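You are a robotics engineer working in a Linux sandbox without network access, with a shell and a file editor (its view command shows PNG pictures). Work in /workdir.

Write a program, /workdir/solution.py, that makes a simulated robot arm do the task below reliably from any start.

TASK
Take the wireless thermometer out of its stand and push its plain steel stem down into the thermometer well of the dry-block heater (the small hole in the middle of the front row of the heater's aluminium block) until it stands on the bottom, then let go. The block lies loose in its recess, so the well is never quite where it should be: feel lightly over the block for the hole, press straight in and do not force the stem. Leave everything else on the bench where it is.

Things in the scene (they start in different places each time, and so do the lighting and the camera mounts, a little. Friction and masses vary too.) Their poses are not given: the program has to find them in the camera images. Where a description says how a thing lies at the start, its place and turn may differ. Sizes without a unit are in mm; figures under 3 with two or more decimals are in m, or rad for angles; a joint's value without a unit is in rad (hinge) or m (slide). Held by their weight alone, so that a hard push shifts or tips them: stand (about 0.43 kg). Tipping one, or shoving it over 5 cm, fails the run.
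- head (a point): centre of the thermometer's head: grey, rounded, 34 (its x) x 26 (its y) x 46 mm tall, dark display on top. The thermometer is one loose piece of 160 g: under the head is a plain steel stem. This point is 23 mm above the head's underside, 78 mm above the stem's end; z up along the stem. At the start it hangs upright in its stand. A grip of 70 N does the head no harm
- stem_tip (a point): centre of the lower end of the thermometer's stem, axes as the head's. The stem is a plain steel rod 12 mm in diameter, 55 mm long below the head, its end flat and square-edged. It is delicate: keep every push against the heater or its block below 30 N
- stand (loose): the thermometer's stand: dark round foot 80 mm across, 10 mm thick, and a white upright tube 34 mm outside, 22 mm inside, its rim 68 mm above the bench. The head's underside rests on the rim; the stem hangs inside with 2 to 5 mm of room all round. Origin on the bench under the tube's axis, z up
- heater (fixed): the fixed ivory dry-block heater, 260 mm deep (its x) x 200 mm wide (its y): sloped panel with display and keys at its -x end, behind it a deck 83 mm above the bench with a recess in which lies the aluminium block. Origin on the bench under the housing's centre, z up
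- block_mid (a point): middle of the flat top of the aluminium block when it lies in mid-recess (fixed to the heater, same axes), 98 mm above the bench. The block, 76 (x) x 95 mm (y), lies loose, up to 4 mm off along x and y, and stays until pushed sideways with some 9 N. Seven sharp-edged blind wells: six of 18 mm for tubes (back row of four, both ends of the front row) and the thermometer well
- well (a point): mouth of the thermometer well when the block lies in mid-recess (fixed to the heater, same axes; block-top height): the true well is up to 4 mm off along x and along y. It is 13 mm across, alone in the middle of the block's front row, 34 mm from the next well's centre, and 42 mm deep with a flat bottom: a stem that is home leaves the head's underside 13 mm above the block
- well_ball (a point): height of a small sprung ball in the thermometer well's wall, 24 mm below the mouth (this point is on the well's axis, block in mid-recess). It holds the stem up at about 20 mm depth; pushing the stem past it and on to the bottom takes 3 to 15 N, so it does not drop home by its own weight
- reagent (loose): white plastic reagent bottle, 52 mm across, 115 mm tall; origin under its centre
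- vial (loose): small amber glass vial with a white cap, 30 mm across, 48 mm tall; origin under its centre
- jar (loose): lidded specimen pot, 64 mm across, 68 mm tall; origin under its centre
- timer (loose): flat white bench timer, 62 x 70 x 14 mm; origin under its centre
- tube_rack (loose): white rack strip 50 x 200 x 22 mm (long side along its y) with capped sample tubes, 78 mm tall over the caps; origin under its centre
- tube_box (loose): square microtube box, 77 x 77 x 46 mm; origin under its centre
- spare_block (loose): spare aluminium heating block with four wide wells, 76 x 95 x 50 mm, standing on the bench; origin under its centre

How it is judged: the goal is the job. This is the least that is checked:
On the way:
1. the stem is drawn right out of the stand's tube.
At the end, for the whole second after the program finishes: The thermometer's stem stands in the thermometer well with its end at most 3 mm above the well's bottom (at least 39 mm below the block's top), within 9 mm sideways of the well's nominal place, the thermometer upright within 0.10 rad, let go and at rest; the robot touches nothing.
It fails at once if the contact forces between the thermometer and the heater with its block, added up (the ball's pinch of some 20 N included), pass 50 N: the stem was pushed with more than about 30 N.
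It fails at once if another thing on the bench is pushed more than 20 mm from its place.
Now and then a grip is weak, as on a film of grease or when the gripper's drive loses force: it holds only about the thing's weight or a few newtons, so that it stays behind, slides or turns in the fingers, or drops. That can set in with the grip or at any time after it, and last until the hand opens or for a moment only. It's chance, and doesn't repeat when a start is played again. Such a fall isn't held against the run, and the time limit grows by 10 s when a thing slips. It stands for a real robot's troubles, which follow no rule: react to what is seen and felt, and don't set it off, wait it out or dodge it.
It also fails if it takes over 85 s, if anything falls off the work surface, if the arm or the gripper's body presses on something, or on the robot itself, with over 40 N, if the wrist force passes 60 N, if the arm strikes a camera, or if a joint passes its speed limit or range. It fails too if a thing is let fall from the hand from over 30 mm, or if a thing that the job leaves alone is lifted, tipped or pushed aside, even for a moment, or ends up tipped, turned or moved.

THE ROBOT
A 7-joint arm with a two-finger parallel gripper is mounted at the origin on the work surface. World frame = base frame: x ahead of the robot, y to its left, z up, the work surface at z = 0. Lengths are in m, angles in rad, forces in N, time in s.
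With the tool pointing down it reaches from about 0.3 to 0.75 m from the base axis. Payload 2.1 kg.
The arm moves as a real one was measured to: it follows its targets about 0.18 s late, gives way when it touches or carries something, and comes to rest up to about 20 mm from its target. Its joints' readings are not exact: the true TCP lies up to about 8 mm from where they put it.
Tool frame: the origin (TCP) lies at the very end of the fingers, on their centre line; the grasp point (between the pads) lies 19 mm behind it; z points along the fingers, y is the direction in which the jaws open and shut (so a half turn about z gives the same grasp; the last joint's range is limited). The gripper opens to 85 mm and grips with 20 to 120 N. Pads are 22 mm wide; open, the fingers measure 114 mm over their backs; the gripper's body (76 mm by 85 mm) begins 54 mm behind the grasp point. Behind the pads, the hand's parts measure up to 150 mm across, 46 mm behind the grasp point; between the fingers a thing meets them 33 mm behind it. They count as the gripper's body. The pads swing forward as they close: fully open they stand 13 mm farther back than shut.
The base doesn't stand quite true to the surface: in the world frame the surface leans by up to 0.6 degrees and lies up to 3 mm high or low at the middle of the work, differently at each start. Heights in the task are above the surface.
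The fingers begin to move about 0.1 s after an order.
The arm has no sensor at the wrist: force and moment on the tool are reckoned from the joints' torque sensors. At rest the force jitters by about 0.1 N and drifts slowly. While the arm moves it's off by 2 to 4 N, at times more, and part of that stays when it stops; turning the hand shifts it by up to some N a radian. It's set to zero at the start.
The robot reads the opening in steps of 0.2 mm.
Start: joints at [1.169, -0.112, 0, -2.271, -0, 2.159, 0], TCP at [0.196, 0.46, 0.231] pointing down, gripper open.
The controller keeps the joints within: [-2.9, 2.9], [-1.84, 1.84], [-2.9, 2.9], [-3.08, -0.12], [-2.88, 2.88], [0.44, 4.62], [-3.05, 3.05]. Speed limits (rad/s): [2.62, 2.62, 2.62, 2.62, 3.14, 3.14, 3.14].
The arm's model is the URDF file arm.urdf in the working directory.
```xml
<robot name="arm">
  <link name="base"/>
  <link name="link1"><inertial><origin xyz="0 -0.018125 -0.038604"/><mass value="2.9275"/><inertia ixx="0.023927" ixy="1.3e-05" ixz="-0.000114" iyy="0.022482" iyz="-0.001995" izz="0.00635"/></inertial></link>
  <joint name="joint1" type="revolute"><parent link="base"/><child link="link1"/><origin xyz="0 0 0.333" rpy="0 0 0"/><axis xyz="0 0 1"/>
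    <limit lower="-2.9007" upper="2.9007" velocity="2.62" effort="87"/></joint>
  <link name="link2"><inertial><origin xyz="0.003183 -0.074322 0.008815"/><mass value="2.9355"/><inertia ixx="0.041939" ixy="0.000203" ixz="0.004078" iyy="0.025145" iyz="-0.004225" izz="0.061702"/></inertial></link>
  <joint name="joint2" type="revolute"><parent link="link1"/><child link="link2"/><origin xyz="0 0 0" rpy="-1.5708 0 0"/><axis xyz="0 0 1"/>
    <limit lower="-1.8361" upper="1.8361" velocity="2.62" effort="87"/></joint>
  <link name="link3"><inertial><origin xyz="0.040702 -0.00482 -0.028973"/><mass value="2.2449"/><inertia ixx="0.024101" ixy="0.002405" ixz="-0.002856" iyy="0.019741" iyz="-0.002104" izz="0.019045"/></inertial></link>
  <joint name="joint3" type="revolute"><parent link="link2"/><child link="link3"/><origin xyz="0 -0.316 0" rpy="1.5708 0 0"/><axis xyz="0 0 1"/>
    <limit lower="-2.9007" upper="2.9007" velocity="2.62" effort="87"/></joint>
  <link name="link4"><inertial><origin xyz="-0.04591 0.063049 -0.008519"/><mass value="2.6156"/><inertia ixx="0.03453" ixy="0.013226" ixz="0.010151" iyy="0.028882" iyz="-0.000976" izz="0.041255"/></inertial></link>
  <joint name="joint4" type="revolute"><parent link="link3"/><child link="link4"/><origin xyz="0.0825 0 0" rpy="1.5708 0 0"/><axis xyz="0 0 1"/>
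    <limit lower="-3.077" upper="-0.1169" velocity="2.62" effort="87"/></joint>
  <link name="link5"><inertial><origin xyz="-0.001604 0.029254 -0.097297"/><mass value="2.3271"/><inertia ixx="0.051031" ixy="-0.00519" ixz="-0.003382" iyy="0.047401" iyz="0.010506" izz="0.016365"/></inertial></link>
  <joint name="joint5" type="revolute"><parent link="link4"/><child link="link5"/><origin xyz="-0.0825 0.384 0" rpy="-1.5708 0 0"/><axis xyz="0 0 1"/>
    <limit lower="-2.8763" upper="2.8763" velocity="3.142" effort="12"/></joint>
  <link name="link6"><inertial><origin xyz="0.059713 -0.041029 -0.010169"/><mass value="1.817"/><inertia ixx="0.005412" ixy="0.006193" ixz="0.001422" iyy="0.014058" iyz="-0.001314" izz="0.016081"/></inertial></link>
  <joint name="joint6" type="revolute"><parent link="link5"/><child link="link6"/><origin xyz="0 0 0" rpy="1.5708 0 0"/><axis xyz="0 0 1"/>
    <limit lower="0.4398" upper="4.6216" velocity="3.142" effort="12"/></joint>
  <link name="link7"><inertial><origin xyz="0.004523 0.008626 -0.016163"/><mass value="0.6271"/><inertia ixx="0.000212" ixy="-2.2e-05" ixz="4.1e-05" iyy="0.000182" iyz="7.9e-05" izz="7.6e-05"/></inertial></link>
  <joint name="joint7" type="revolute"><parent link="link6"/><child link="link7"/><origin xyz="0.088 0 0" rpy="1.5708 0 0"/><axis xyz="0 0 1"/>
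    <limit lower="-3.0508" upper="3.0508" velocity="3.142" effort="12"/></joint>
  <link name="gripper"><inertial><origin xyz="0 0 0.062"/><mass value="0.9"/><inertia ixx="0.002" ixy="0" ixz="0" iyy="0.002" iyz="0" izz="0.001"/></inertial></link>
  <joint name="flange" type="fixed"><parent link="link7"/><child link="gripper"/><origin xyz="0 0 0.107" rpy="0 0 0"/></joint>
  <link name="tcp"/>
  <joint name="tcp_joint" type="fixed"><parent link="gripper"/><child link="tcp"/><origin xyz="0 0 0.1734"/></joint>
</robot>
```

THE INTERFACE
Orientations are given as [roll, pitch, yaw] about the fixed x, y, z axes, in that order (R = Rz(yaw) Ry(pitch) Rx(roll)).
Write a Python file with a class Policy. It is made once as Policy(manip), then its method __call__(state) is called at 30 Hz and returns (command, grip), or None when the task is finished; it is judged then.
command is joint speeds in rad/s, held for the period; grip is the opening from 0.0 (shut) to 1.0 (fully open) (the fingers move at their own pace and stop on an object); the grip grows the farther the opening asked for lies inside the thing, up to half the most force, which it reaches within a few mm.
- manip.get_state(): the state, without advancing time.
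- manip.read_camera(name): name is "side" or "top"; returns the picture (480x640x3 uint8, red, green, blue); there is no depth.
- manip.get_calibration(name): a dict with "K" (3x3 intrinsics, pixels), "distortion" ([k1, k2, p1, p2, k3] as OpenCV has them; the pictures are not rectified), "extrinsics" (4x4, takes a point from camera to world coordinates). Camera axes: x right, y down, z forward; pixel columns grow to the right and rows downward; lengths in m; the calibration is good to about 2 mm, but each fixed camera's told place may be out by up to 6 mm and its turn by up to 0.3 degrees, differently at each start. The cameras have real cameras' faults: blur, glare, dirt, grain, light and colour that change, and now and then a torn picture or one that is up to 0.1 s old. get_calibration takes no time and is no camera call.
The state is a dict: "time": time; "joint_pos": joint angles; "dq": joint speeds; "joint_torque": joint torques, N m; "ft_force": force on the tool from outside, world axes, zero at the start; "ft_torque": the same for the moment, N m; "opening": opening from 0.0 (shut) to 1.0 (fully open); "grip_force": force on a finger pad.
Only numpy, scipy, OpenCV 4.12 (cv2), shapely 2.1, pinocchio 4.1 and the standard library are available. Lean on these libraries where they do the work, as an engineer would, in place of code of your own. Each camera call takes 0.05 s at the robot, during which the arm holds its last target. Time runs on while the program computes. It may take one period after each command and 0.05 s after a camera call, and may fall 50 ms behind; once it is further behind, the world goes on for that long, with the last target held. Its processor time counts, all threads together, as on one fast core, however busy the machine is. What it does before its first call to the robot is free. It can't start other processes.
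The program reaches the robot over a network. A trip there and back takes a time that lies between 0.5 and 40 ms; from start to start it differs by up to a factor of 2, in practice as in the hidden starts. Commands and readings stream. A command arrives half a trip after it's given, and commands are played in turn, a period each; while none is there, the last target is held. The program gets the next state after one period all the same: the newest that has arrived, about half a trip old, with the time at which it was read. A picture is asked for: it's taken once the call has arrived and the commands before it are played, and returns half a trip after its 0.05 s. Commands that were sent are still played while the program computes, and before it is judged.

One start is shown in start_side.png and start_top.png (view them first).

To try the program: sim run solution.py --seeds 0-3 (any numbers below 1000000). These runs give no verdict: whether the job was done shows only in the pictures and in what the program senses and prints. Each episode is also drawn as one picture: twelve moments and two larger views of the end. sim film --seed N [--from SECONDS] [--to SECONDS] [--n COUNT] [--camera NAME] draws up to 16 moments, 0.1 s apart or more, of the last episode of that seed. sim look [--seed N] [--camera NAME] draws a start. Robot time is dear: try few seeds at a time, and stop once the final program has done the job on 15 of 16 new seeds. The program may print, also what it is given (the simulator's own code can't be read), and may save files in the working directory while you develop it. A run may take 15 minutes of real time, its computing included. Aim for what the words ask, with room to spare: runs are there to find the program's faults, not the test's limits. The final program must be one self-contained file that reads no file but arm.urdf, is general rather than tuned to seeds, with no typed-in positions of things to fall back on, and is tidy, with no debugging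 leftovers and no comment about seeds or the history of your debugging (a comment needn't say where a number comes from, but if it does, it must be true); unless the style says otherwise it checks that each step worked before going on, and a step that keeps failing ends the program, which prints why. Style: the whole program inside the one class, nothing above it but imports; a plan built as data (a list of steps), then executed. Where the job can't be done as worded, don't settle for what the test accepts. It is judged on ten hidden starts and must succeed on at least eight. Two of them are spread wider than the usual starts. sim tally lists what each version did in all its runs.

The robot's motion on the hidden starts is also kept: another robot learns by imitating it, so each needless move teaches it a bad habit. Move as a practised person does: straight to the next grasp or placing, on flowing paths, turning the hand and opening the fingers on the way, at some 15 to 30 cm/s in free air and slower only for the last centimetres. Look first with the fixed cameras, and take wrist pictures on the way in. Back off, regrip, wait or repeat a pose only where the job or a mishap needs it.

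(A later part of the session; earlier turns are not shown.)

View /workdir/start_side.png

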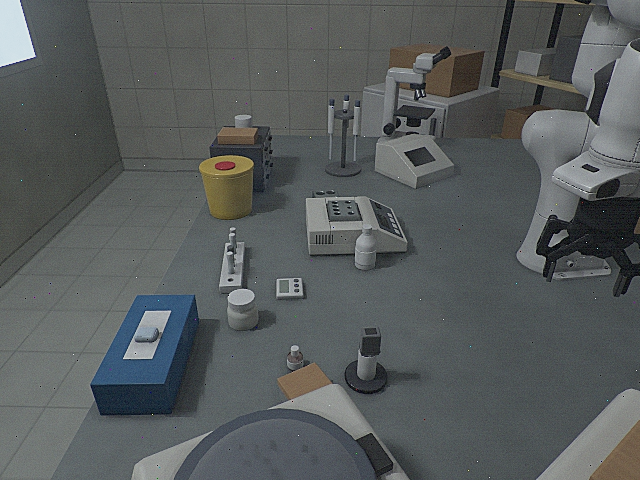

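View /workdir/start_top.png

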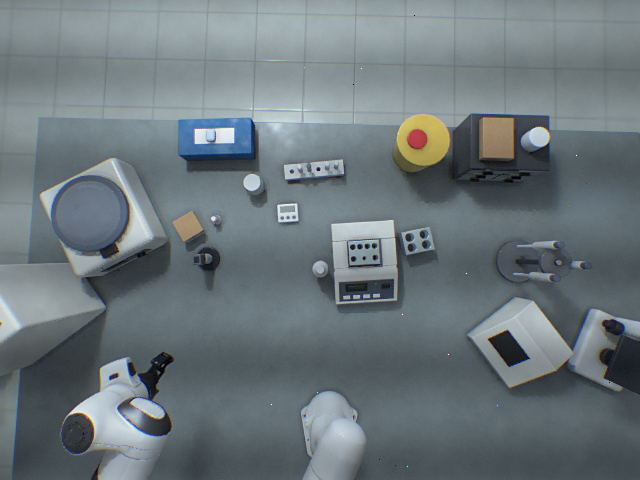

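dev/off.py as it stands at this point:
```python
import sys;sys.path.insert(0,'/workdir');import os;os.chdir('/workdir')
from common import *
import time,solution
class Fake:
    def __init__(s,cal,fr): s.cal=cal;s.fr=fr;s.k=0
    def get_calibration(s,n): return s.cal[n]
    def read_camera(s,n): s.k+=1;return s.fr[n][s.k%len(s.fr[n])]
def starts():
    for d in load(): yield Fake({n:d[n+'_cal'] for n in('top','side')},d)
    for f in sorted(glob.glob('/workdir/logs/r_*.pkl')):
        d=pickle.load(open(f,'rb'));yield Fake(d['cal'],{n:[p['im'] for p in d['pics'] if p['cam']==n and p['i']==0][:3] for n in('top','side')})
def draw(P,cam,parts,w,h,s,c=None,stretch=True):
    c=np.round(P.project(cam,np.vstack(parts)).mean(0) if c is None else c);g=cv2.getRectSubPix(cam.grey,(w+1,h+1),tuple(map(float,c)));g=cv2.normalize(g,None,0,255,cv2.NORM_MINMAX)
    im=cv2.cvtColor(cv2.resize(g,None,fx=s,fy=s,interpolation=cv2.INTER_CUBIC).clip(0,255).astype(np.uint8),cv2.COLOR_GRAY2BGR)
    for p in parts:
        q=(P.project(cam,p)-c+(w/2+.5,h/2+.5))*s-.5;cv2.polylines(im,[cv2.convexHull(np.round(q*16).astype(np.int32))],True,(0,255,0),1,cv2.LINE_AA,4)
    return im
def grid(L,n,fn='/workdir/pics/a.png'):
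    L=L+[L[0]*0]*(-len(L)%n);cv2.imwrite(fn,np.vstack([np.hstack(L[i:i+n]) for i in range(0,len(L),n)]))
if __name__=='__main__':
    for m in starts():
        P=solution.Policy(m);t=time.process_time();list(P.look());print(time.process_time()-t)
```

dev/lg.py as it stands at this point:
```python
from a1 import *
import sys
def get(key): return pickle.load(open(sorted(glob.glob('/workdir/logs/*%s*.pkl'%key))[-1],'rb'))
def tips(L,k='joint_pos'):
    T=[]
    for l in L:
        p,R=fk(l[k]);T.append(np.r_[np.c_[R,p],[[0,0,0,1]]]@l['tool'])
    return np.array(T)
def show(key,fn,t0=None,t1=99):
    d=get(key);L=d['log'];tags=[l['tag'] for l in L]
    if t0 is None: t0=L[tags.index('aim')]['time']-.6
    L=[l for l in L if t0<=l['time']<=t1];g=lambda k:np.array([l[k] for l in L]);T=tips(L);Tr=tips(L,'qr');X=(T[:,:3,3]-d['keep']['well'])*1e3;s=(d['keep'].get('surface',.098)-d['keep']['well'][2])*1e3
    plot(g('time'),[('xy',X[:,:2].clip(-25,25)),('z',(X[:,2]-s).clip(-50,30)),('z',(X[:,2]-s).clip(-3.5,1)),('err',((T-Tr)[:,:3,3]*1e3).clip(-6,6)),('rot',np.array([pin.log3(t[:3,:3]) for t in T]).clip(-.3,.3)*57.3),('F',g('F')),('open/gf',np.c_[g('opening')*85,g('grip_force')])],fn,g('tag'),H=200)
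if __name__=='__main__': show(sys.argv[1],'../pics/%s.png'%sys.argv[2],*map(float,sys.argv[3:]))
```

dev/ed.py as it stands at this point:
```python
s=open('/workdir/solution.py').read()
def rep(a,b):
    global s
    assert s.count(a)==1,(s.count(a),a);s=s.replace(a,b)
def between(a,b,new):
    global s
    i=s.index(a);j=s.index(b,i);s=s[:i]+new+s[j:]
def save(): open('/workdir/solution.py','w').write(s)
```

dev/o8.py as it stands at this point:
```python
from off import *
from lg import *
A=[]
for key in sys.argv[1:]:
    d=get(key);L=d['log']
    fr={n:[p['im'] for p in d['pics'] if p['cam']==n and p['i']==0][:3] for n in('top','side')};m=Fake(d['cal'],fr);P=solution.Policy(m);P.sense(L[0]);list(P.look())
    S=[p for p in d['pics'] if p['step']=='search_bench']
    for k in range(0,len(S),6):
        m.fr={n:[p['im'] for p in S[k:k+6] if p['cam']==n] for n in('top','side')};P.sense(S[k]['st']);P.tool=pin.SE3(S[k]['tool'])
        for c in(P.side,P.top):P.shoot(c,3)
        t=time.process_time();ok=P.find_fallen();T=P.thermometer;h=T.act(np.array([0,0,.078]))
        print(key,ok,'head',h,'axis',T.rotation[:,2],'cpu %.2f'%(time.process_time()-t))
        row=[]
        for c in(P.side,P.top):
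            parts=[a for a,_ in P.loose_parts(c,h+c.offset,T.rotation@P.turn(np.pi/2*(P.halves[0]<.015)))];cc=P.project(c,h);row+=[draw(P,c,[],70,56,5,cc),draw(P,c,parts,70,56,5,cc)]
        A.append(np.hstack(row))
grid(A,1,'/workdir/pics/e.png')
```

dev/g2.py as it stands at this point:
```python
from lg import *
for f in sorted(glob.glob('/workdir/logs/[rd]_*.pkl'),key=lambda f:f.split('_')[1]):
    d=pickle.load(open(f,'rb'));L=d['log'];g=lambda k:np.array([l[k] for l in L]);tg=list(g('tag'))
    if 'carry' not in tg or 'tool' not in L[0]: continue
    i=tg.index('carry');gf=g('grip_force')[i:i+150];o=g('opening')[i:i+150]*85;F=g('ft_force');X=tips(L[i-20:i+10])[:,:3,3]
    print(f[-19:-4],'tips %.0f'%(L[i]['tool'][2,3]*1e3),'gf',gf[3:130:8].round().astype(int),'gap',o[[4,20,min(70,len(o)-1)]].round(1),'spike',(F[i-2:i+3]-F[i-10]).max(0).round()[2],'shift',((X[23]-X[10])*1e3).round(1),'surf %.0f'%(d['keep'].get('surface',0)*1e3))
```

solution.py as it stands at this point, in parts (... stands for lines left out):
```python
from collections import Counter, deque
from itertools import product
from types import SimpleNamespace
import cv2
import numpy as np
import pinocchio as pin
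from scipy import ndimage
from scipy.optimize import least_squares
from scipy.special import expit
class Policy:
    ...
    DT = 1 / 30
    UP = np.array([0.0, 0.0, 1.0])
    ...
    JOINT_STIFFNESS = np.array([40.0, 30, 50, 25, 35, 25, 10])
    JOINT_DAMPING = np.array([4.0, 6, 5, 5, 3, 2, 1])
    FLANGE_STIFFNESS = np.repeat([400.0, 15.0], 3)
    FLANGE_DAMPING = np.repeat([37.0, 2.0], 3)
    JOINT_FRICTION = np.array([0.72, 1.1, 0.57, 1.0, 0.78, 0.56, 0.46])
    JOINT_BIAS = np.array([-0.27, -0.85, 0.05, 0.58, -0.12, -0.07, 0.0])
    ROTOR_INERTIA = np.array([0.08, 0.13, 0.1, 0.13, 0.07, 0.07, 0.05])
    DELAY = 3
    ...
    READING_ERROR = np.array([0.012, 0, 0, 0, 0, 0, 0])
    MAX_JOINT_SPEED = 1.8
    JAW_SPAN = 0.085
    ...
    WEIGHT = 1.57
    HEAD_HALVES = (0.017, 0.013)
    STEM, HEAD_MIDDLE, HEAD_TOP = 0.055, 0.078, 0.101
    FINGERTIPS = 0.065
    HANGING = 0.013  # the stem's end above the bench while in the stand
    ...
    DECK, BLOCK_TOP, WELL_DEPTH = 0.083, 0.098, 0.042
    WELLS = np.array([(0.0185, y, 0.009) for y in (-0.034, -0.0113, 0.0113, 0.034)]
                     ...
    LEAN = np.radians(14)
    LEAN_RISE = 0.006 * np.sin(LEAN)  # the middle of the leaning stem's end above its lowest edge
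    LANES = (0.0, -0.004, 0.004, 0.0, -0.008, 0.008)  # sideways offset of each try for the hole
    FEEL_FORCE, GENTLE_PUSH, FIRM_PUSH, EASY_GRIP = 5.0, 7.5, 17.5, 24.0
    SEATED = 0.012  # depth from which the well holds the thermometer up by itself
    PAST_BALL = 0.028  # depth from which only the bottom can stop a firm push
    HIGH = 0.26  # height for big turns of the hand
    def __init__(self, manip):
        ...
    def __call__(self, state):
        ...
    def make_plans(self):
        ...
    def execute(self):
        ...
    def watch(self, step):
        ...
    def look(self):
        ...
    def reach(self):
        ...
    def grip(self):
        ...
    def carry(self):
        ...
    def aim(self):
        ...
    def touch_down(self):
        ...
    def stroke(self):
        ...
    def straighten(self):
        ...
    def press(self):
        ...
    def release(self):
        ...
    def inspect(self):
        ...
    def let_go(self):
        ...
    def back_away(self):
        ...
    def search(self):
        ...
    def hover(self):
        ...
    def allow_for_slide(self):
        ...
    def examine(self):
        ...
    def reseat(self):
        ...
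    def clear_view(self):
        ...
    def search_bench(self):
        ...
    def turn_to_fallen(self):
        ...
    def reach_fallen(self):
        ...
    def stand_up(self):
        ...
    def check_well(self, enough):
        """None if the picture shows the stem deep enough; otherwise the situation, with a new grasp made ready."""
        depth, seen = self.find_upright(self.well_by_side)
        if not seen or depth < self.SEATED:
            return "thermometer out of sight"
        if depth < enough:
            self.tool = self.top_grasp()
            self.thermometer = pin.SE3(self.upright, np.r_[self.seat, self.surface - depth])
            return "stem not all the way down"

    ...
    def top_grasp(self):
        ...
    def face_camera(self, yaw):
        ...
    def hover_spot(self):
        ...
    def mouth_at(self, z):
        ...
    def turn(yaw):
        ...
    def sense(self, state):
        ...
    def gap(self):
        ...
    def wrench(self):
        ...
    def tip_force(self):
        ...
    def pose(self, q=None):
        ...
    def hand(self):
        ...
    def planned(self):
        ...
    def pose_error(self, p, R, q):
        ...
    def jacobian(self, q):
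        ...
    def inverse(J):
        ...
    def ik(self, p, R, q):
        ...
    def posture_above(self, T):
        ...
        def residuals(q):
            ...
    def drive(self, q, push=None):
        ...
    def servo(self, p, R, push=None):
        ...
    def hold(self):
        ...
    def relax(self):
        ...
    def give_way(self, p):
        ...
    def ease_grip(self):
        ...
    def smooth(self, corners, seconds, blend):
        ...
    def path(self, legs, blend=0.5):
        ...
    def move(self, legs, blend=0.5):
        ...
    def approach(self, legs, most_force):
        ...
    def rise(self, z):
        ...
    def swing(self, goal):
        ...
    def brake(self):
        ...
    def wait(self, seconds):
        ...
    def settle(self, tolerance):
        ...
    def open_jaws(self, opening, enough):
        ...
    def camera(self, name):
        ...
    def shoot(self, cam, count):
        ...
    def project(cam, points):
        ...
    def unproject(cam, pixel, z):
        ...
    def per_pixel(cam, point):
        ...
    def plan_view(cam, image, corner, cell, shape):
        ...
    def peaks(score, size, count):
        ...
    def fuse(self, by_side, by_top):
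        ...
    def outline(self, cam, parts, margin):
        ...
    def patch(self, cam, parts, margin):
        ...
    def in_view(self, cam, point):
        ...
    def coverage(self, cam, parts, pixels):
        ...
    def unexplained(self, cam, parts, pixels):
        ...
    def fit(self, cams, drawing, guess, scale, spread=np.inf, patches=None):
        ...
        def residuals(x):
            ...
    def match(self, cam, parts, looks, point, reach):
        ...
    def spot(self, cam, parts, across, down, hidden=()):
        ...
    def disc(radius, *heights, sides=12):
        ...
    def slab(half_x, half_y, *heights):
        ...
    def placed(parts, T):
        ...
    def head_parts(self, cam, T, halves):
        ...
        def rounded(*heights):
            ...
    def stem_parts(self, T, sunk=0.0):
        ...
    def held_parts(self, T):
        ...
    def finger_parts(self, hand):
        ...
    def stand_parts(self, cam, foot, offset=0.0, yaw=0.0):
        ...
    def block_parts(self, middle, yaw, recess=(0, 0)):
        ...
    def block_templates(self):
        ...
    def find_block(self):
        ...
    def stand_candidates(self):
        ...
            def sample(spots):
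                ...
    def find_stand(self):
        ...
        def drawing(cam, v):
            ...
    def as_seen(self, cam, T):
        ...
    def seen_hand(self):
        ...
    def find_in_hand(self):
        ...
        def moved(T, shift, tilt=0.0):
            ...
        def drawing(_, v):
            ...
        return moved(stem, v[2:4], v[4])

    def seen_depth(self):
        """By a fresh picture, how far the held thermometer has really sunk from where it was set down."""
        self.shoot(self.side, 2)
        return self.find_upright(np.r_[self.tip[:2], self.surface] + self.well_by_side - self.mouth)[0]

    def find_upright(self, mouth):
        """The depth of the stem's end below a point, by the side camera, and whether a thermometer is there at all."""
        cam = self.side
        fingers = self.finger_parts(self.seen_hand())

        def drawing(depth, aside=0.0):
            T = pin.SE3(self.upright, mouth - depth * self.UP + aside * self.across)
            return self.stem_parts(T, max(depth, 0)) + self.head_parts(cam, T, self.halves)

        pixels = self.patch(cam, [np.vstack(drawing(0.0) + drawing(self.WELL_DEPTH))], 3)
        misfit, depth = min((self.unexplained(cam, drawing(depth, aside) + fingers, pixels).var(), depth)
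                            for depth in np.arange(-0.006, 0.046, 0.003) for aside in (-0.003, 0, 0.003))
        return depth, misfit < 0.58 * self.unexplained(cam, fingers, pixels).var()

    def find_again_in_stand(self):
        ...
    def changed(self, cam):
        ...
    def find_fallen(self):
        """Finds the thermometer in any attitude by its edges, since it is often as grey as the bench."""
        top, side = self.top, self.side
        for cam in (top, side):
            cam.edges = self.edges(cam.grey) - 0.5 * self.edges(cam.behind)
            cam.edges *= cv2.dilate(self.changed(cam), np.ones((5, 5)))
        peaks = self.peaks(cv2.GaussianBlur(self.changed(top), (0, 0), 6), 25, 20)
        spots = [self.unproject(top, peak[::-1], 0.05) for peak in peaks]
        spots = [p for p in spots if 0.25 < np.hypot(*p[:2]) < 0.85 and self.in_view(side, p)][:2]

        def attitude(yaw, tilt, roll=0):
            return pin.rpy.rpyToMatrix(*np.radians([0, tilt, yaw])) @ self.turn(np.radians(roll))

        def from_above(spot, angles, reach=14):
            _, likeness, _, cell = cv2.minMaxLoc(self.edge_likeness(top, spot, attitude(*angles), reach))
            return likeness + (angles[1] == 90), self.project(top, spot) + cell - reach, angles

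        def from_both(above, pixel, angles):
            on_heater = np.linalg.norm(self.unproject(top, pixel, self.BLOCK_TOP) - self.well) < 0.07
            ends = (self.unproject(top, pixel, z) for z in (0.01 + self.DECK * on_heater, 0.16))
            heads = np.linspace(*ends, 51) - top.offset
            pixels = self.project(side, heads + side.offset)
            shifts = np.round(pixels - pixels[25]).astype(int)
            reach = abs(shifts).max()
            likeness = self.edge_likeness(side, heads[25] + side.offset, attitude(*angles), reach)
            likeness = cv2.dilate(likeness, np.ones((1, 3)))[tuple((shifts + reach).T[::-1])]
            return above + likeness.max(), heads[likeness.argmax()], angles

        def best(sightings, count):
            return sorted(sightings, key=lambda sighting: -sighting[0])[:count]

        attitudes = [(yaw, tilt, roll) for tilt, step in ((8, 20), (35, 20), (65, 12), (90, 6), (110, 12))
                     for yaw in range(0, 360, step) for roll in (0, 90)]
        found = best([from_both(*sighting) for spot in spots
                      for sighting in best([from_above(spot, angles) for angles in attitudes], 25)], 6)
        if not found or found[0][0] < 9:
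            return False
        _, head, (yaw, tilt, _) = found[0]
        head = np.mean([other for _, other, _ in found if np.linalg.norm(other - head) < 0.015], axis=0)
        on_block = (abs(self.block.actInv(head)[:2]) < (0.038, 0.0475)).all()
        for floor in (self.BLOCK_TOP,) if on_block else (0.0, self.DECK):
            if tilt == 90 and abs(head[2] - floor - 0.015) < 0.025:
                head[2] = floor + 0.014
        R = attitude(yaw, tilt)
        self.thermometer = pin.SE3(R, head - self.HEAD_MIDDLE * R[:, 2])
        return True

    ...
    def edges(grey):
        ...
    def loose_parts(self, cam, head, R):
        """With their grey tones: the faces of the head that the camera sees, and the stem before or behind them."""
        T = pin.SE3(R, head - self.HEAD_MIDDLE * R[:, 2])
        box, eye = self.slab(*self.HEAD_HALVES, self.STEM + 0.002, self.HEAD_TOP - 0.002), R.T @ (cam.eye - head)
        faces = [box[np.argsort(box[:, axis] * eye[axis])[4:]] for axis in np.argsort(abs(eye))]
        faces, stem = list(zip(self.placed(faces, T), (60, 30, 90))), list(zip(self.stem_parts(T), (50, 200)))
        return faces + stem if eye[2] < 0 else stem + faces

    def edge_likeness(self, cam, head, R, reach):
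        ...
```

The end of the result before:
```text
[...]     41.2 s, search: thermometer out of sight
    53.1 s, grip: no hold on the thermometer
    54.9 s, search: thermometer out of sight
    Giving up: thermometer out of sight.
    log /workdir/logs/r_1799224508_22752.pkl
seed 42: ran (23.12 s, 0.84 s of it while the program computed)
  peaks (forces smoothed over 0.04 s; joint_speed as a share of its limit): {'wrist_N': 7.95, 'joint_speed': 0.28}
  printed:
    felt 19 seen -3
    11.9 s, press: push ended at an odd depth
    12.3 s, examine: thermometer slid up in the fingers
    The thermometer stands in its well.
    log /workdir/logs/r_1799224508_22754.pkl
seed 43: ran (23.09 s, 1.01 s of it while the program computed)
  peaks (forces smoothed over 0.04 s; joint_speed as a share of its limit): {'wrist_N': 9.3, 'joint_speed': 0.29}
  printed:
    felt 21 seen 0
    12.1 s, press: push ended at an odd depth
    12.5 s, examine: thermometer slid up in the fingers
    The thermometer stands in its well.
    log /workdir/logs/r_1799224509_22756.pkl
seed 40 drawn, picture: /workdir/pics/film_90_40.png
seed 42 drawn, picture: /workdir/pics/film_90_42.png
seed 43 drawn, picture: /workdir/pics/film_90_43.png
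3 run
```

```bash
cd /workdir/dev; cat > o12.py <<'EOF'
from off import *
from lg import *
A=[]
for key in sys.argv[1:]:
    d=get(key);L=d['log']
    fr={n:[p['im'] for p in d['pics'] if p['cam']==n and p['i']==0][:3] for n in('top','side')};m=Fake(d['cal'],fr);P=solution.Policy(m);P.sense(L[0]);list(P.look());m.get_state=lambda:st
    S=[p for p in d['pics'] if p['step'] in('aim','peek','press','examine')]
    for a,b in zip(S[::2],S[1::2]):
        m.fr['side']=[a['im'],b['im']];st=b['st'];P.tool=pin.SE3(b['tool']);P.sense(st);P.halves=P.HEAD_HALVES
        if a['step']=='aim':
            list(P.aim());j=a['i'];k=[i for i in range(j,len(L)) if L[i]['tag']=='stroke']
            if k: P.surface=P.pose(L[k[0]]['joint_pos']).translation[2]-P.LEAN_RISE
            continue
        if a['step']=='examine' : continue
        s=P.seen_depth();print(key,a['step'],'felt %.0f seen %.0f'%((P.surface-P.tip[2])*1e3,s*1e3))
        mouth=np.r_[P.tip[:2],P.surface]+P.well_by_side-P.mouth;T=pin.SE3(P.upright,mouth-s*P.UP)
        c=P.project(P.side,mouth+(0,0,.05));A.append(np.hstack([draw(P,P.side,[],30,76,6,c),draw(P,P.side,P.stem_parts(T,max(s,0))+P.head_parts(P.side,T,P.halves)+P.finger_parts(P.seen_hand()),30,76,6,c)]))
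grid(A,4,'/workdir/pics/e.png')
EOF
export OMP_NUM_THREADS=1; python3 o8.py 1799224508_22752; cp ../pics/e.png ../pics/c.png;  python3 o12.py 1799224508_22752 1799224508_22754 1799224509_22756 1799224400_20616
```

View /workdir/pics/e.png

View /workdir/pics/c.png

```text
1799224508_22752 True head [ 0.62   -0.1026  0.1395] axis [ 0.9511 -0.309   0.    ] cpu 3.09
1799224508_22752 True head [ 0.62   -0.1026  0.1395] axis [ 0.9781 -0.2079  0.    ] cpu 3.56
1799224508_22752 True head [ 0.62   -0.1026  0.1395] axis [ 0.9511 -0.309   0.    ] cpu 3.58
1799224508_22752 peek felt 21 seen 15
1799224508_22752 press felt 22 seen 12
1799224508_22754 peek felt 19 seen 0
1799224508_22754 press felt 20 seen -3
1799224509_22756 peek felt 21 seen 0
1799224509_22756 press felt 22 seen 0
1799224400_20616 press felt 26 seen -3
```

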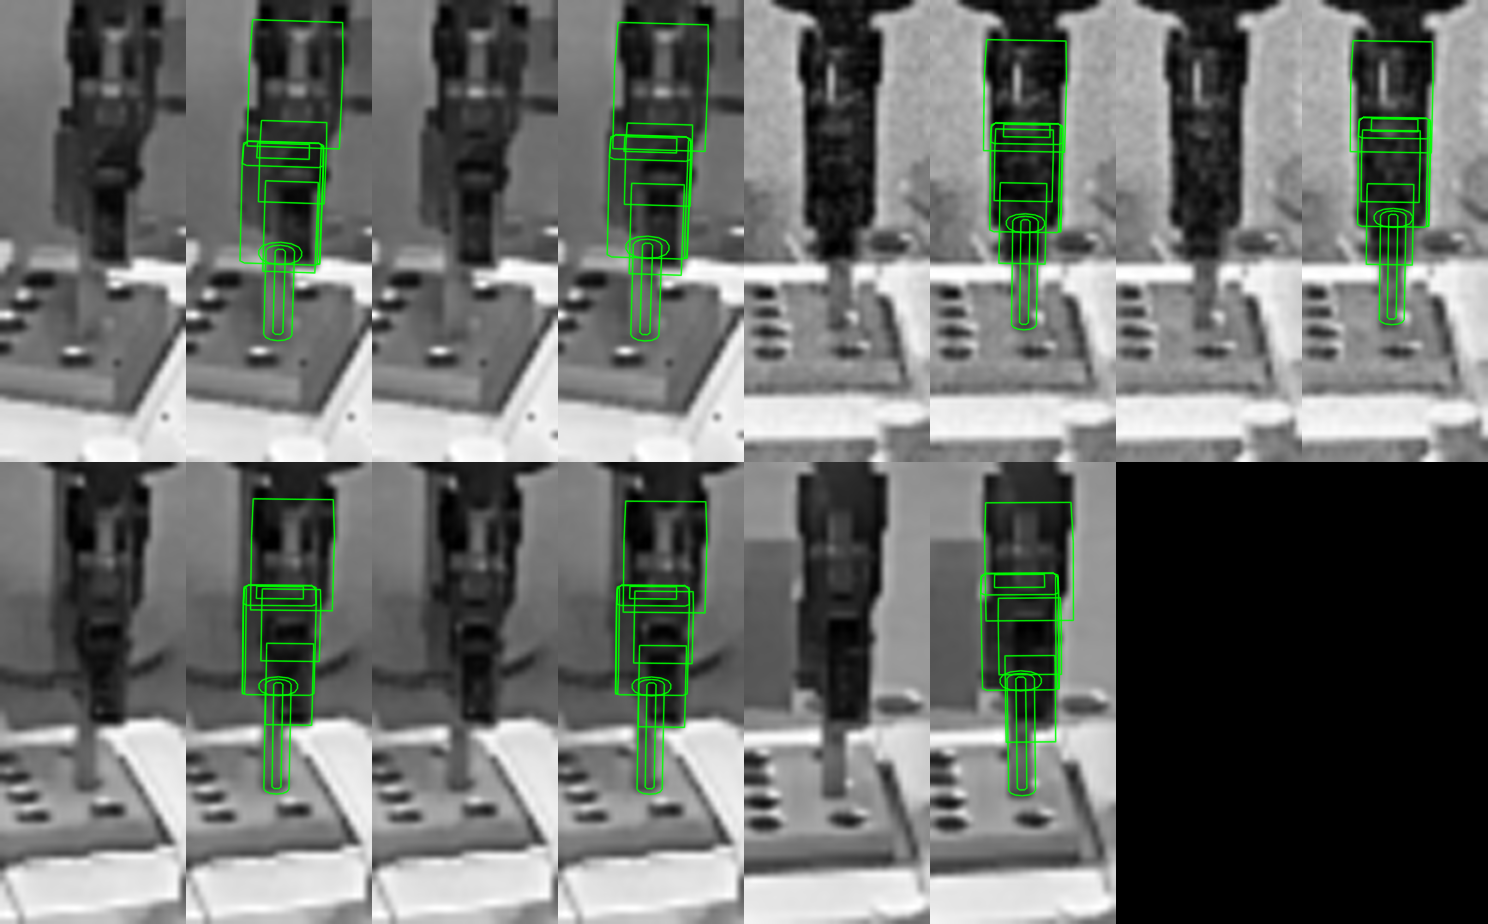

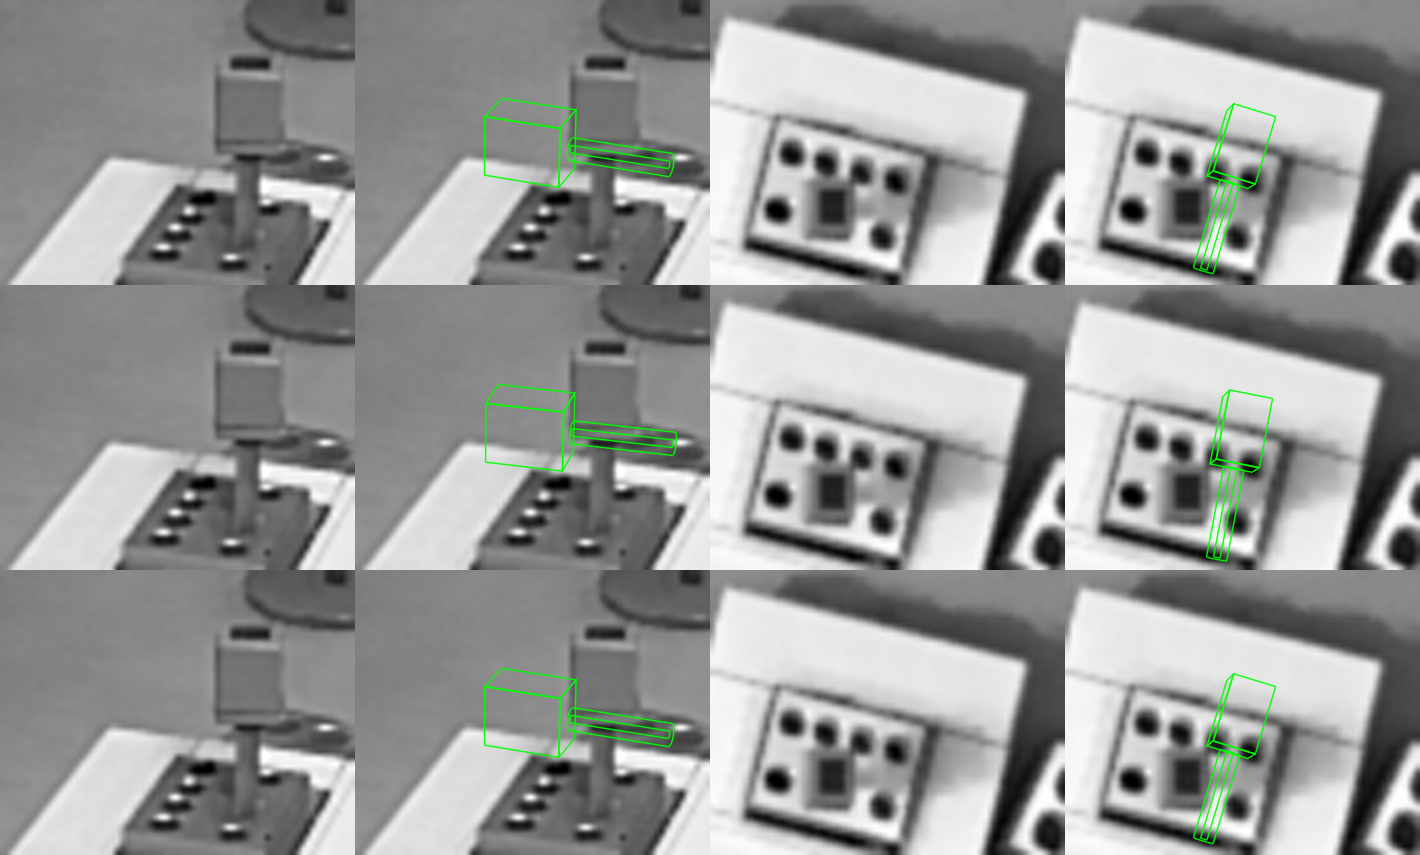

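```bash
cd /workdir/dev && python3 - <<'EOF'
from ed import *
rep("(0.01 + self.DECK * on_heater, 0.16)","(0.01 + self.DECK * on_heater, 0.185)")
between("        attitudes = [(yaw","        if not found or found[0][0] < 9",'''        found = []
        for spot, (tilt, step) in product(spots, ((0, 20), (15, 24), (40, 20), (65, 15), (90, 6), (110, 15))):
            sightings = [from_above(spot, angles) for angles in product(range(0, 360, step), [tilt], (0, 90))]
            found += [from_both(*sighting) for sighting in best(sightings, len(sightings) // 8)]
        found = best(found, 6)
        print([(round(float(f[0]),1),f[1].round(3).tolist(),f[2]) for f in found])
''')
rep("""        return faces + stem if eye[2] < 0 else stem + faces
""","""        display = self.placed([self.slab(0.011, 0.008, self.HEAD_TOP - 0.002)], T)[0], 10
        return faces + stem if eye[2] < 0 else stem + faces + [display]
""")
rep("self.well_by_side - self.mouth)[0]","self.well_by_side - self.mouth, 3)[0]")
rep("def find_upright(self, mouth):","def find_upright(self, mouth, leeway):")
rep("self.find_upright(self.well_by_side)","self.find_upright(self.well_by_side, 1)")
rep("""        misfit, depth = min((self.unexplained(cam, drawing(depth, aside) + fingers, pixels).var(), depth)
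                            for depth in np.arange(-0.006, 0.046, 0.003) for aside in (-0.003, 0, 0.003))
""","""        places = 0.003 * np.array(list(product(range(-2, 16), range(-leeway, leeway + 1))))
        misfit, depth = min((self.unexplained(cam, drawing(depth, aside) + fingers, pixels).var(), depth)
                            for depth, aside in places)
""")
rep("drawing(self.WELL_DEPTH))], 3)","drawing(self.WELL_DEPTH))], 2 + leeway)")
save()
EOF
export OMP_NUM_THREADS=1; sed -i "s/=='search_bench'\]/=='search_bench'][:6]/" o8.py; python3 o12.py 1799224508_22752 1799224508_22754 1799224509_22756 1799224400_20616;  python3 o8.py 1799224508_22752 1799221722 1799222114 1799222167 1799222201 1799222291 1799223748 1799223826 1799224138 1799223051 | cut -c1-230; python3 -c "
import cv2;a=cv2.imread('../pics/e.png');h=a.shape[0]//2;import numpy as np;cv2.imwrite('../pics/e.png',cv2.resize(np.hstack([a[:h],a[h:]]),None,fx=.65,fy=.65,interpolation=cv2.INTER_AREA))"
```

View /workdir/pics/e.png

```text
1799224508_22752 peek felt 21 seen 18
1799224508_22752 press felt 22 seen 18
1799224508_22754 peek felt 19 seen 0
1799224508_22754 press felt 20 seen -3
1799224509_22756 peek felt 21 seen 0
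1799224509_22756 press felt 22 seen 0
1799224400_20616 press felt 26 seen -3
[(12.9, [0.584, -0.066, 0.181], (168, 15, 0)), (12.4, [0.581, -0.063, 0.18], (260, 0, 90)), (12.4, [0.581, -0.063, 0.18], (80, 0, 90)), (12.4, [0.575, -0.063, 0.18], (180, 0, 0)), (12.4, [0.575, -0.063, 0.18], (0, 0, 0)), (11.7, [
1799224508_22752 True head [ 0.58   -0.0633  0.1804] axis [-0.2532  0.0538  0.9659] cpu 4.19
[(24.3, [0.499, 0.088, 0.01], (234, 90, 0)), (23.4, [0.499, 0.088, 0.01], (234, 90, 90)), (23.0, [0.506, 0.085, 0.01], (240, 90, 90)), (21.9, [0.503, 0.085, 0.01], (240, 90, 0)), (21.9, [0.496, 0.091, 0.01], (228, 90, 0)), (21.1, 
1799221722 True head [0.4997 0.0881 0.014 ] axis [-0.5878 -0.809   0.    ] cpu 3.45
[(20.6, [0.554, 0.252, 0.033], (54, 90, 0)), (19.8, [0.554, 0.252, 0.033], (54, 90, 90)), (18.5, [0.547, 0.255, 0.033], (60, 90, 0)), (18.2, [0.547, 0.255, 0.033], (60, 90, 90)), (17.7, [0.548, 0.252, 0.012], (60, 110, 0)), (17.7,
1799222114 True head [0.5512 0.2519 0.014 ] axis [0.5878 0.809  0.    ] cpu 3.59
[(20.5, [0.646, 0.084, 0.01], (0, 90, 90)), (19.9, [0.65, 0.077, 0.01], (354, 90, 90)), (18.9, [0.646, 0.077, 0.01], (354, 90, 0)), (18.7, [0.646, 0.084, 0.01], (0, 90, 0)), (18.3, [0.646, 0.074, 0.013], (348, 90, 90)), (17.0, [0.
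1799222167 True head [0.6456 0.0782 0.014 ] axis [1. 0. 0.] cpu 3.35
[(27.1, [0.403, 0.017, 0.013], (174, 90, 90)), (26.7, [0.409, 0.01, 0.013], (180, 90, 0)), (25.9, [0.406, 0.024, 0.016], (168, 90, 90)), (25.8, [0.406, 0.01, 0.013], (180, 90, 90)), (25.0, [0.409, 0.014, 0.013], (174, 90, 0)), (24
1799222201 True head [0.4066 0.0164 0.014 ] axis [-0.9945  0.1045  0.    ] cpu 3.49
[(12.8, [0.605, -0.27, 0.101], (258, 90, 0)), (12.3, [0.598, -0.27, 0.123], (270, 65, 0)), (12.3, [0.602, -0.27, 0.101], (252, 90, 0)), (12.0, [0.597, -0.269, 0.127], (270, 65, 90)), (12.0, [0.596, -0.261, 0.145], (0, 0, 0)), (12.
1799222291 True head [ 0.6039 -0.2697  0.112 ] axis [-0.2079 -0.9781  0.    ] cpu 3.95
[(22.5, [0.483, 0.11, 0.106], (162, 90, 90)), (22.4, [0.487, 0.113, 0.106], (156, 90, 90)), (22.1, [0.487, 0.113, 0.106], (156, 90, 0)), (21.7, [0.484, 0.11, 0.11], (162, 90, 0)), (21.1, [0.487, 0.116, 0.106], (150, 90, 0)), (20.8
1799223748 True head [0.485  0.1116 0.097 ] axis [-0.9511  0.309   0.    ] cpu 3.46
[(26.3, [0.511, -0.082, 0.02], (282, 90, 0)), (25.2, [0.511, -0.086, 0.017], (282, 90, 90)), (24.4, [0.504, -0.082, 0.02], (276, 90, 0)), (24.0, [0.514, -0.086, 0.017], (288, 90, 0)), (23.3, [0.504, -0.086, 0.017], (276, 90, 90)),
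1799223826 True head [ 0.5099 -0.0845  0.014 ] axis [ 0.2079 -0.9781  0.    ] cpu 3.64
[(11.1, [0.443, 0.137, 0.028], (150, 90, 90)), (11.0, [0.443, 0.116, 0.035], (180, 90, 90)), (10.8, [0.44, 0.136, 0.035], (156, 90, 0)), (10.8, [0.443, 0.12, 0.032], (174, 90, 90)), (10.6, [0.443, 0.136, 0.032], (156, 90, 90)), (1
1799224138 True head [0.4424 0.1363 0.014 ] axis [-0.866  0.5    0.   ] cpu 3.65
[(22.9, [0.497, -0.017, 0.01], (240, 90, 90)), (22.5, [0.501, -0.01, 0.01], (240, 90, 0)), (22.4, [0.494, -0.014, 0.01], (234, 90, 0)), (21.8, [0.494, -0.014, 0.01], (234, 90, 90)), (20.7, [0.501, -0.021, 0.01], (246, 90, 90)), (2
1799223051 True head [ 0.4963 -0.0138  0.014 ] axis [-0.5   -0.866  0.   ] cpu 3.44
```

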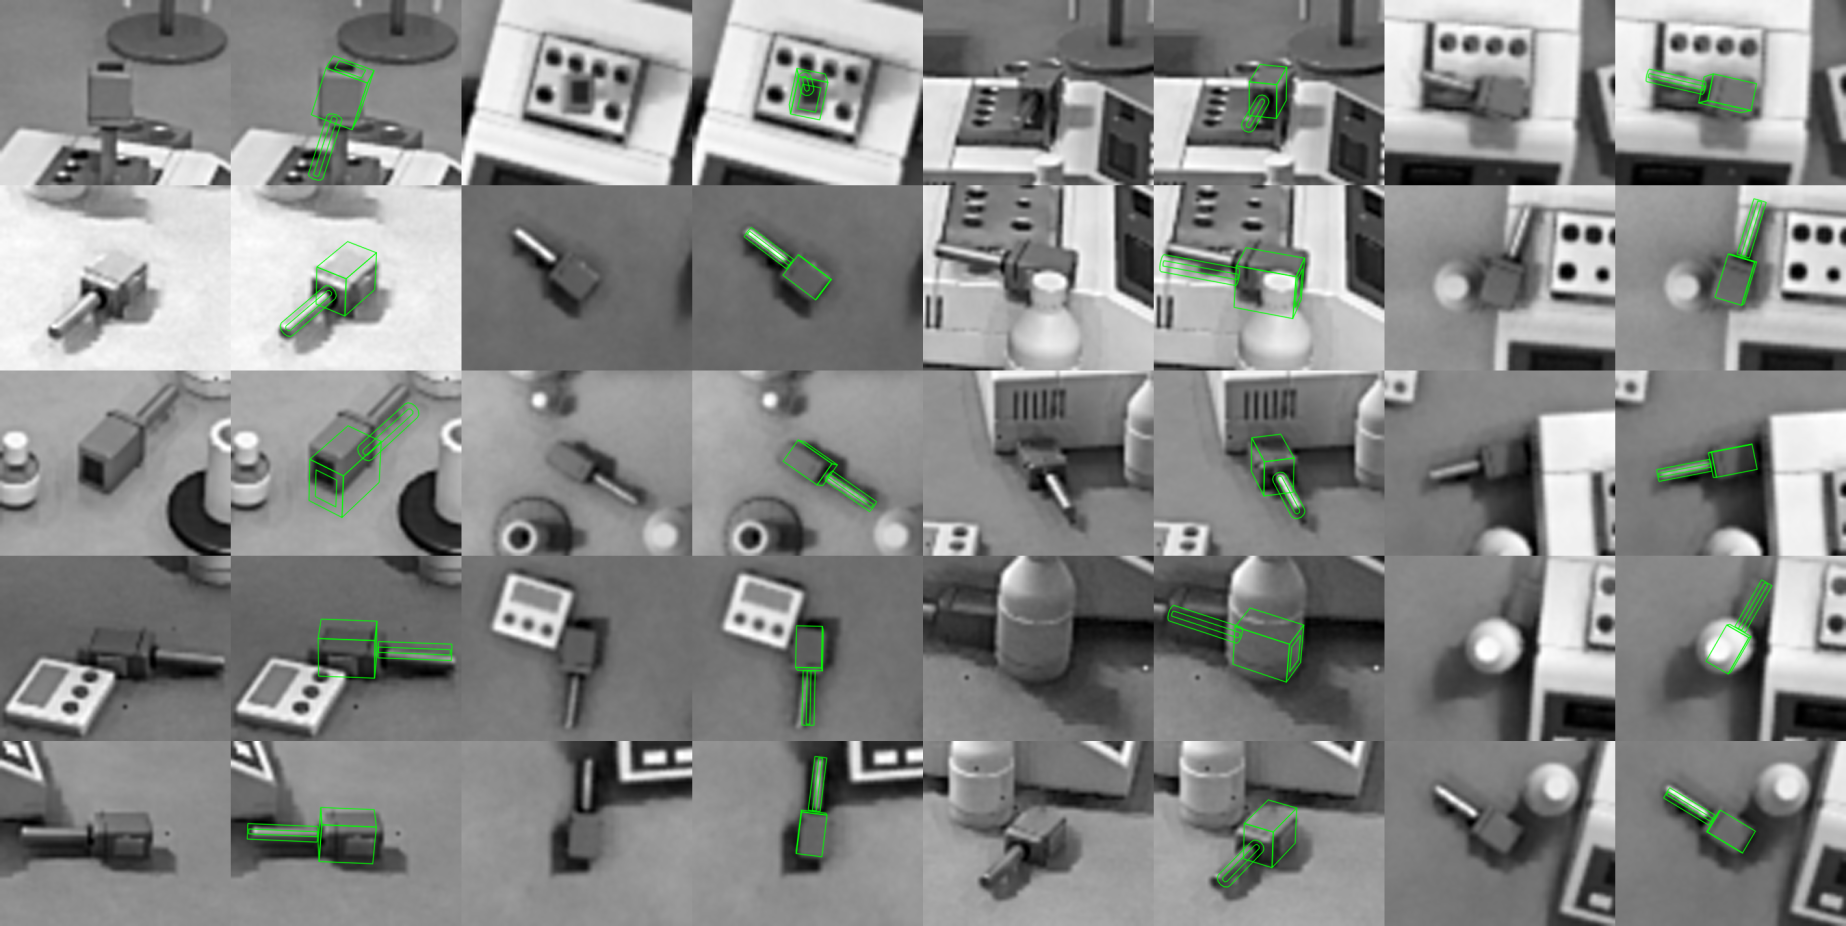

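```bash
cd /workdir/dev && python3 - <<'EOF'
from ed import *
rep("        print([(round(float(f[0]),1),f[1].round(3).tolist(),f[2]) for f in found])\n","")
rep("found[0][0] < 9","found[0][0] < 11.5")
rep("likeness + (angles[1] == 90)","likeness + (angles[1] % 90 == 0)")
save()
EOF
cat > o13.py <<'EOF'
from off import *
from lg import *
seen=set();A=[]
for f in sorted(glob.glob('/workdir/logs/[rd]_*.pkl'),key=lambda f:f.split('_')[1])[-32:]:
    d=pickle.load(open(f,'rb'))
    if 'cal' not in d: continue
    L=d['log'];key=d['cal']['top']['extrinsics'][0,3]
    if key in seen: continue
    seen.add(key)
    fr={n:[p['im'] for p in d['pics'] if p['cam']==n and p['i']==0][:3] for n in('top','side')};m=Fake(d['cal'],fr);P=solution.Policy(m);P.sense(L[0]);list(P.look())
    print(f[-20:],'side',(P.side.offset*1e3).round(1),'top',(P.top.offset*1e3).round(1),'well side-fused',((P.well_by_side-P.well)*1e3).round(1))
    T=P.in_stand;yaw=np.arctan2(T.rotation[1,0],T.rotation[0,0])
    A.append(np.hstack([draw(P,c,P.stand_parts(c,(T.translation+c.offset)[:2],0,yaw)if 0 else [p+(0,0,(T.translation+c.offset)[2]-P.HANGING) for p in P.stand_parts(c,(T.translation+c.offset)[:2],0,yaw)],46,70,3) for c in(P.side,P.top)]))
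grid(A,5,'/workdir/pics/e.png')
EOF
OMP_NUM_THREADS=1 python3 o13.py
```

View /workdir/pics/e.png

```text
_1799221065_5675.pkl side [-1.6  0.1 -0. ] top [ 1.9 -0.  -0. ] well side-fused [-0.9  8.9  0.9]
1799221190_11579.pkl side [ 5.4 -0.5 -0. ] top [-6.7  0.6 -0. ] well side-fused [7.6 1.3 0.1]
1799221191_11578.pkl side [-2.7 -5.6 -1. ] top [ 2.2  2.3 -1. ] well side-fused [-2.3 -7.2 -0.8]
1799221231_14541.pkl side [0.7 5.8 0.9] top [-0.3 -2.2  0.9] well side-fused [ 1.7 18.8  1.5]
1799221231_14540.pkl side [-0.1  4.   0.7] top [ 0.6 -2.   0.7] well side-fused [-1.4  2.9  0.2]
1799221395_18854.pkl side [3.1 1.6 0.3] top [-3.7 -0.4  0.3] well side-fused [2.9 0.7 0.1]
1799221531_20890.pkl side [-3.9 -2.5 -0.4] top [ 4.2  0.6 -0.4] well side-fused [-5.  -0.2 -0.1]
1799221625_22239.pkl side [-0.3  0.2  0. ] top [ 0.4 -0.2  0. ] well side-fused [-0.3  5.7  0.6]
1799221722_23566.pkl side [-0.7 -1.3 -0.3] top [ 0.9  0.7 -0.3] well side-fused [ 1.4 -1.5 -0.1]
1799221969_26035.pkl side [ 4.6 -0.2 -0. ] top [-4.9  0.8 -0. ] well side-fused [ 6.6 -7.9 -0.5]
1799222053_27407.pkl side [-5.2 -7.4 -1.2] top [ 5.6  2.4 -1.2] well side-fused [-5.7 -8.3 -0.8]
1799222114_28737.pkl side [1.8 9.6 1.8] top [-1.1 -4.8  1.8] well side-fused [ 0.9 -7.1 -0.8]
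1799222167_30155.pkl side [-1.   2.5  0.5] top [ 1.4 -1.4  0.5] well side-fused [-1.7 14.   1.2]
1799222201_31573.pkl side [-0.7  4.   0.8] top [ 1.4 -2.4  0.8] well side-fused [-1.9  7.   0.6]
d_1799222230_581.pkl side [-1.   1.9  0.3] top [ 1.2 -0.9  0.3] well side-fused [-0.  12.2  1. ]
_1799222291_1927.pkl side [-0.3 -4.6 -0.9] top [-0.   2.4 -0.9] well side-fused [ 0.1 -6.8 -0.5]
_1799223234_8544.pkl side [-0.2  3.   0.6] top [ 0.5 -1.7  0.6] well side-fused [ 0.2 -3.4 -0.3]
1799223826_12715.pkl side [-1.5  2.   0.3] top [ 1.7 -0.8  0.3] well side-fused [-3.8  1.9  0.1]
1799224138_16124.pkl side [ 1.3 -3.4 -0.7] top [-2.   2.2 -0.7] well side-fused [ 1.4 -2.5 -0.3]
1799224400_20616.pkl side [ 1.4 -8.4 -1.7] top [-2.5  5.2 -1.7] well side-fused [  4.1 -25.4  -2.2]
1799224508_22754.pkl side [ 0.6 -3.9 -0.7] top [-0.6  1.9 -0.7] well side-fused [ 0.9 -0.9 -0.1]
1799224508_22752.pkl side [ 1.8 -0.4 -0. ] top [-2.2  0.4 -0. ] well side-fused [ 2.9 -3.4 -0.3]
1799224509_22756.pkl side [ 0.4 -4.9 -0.8] top [-0.3  1.9 -0.8] well side-fused [-1.5 -7.2 -0.6]
```

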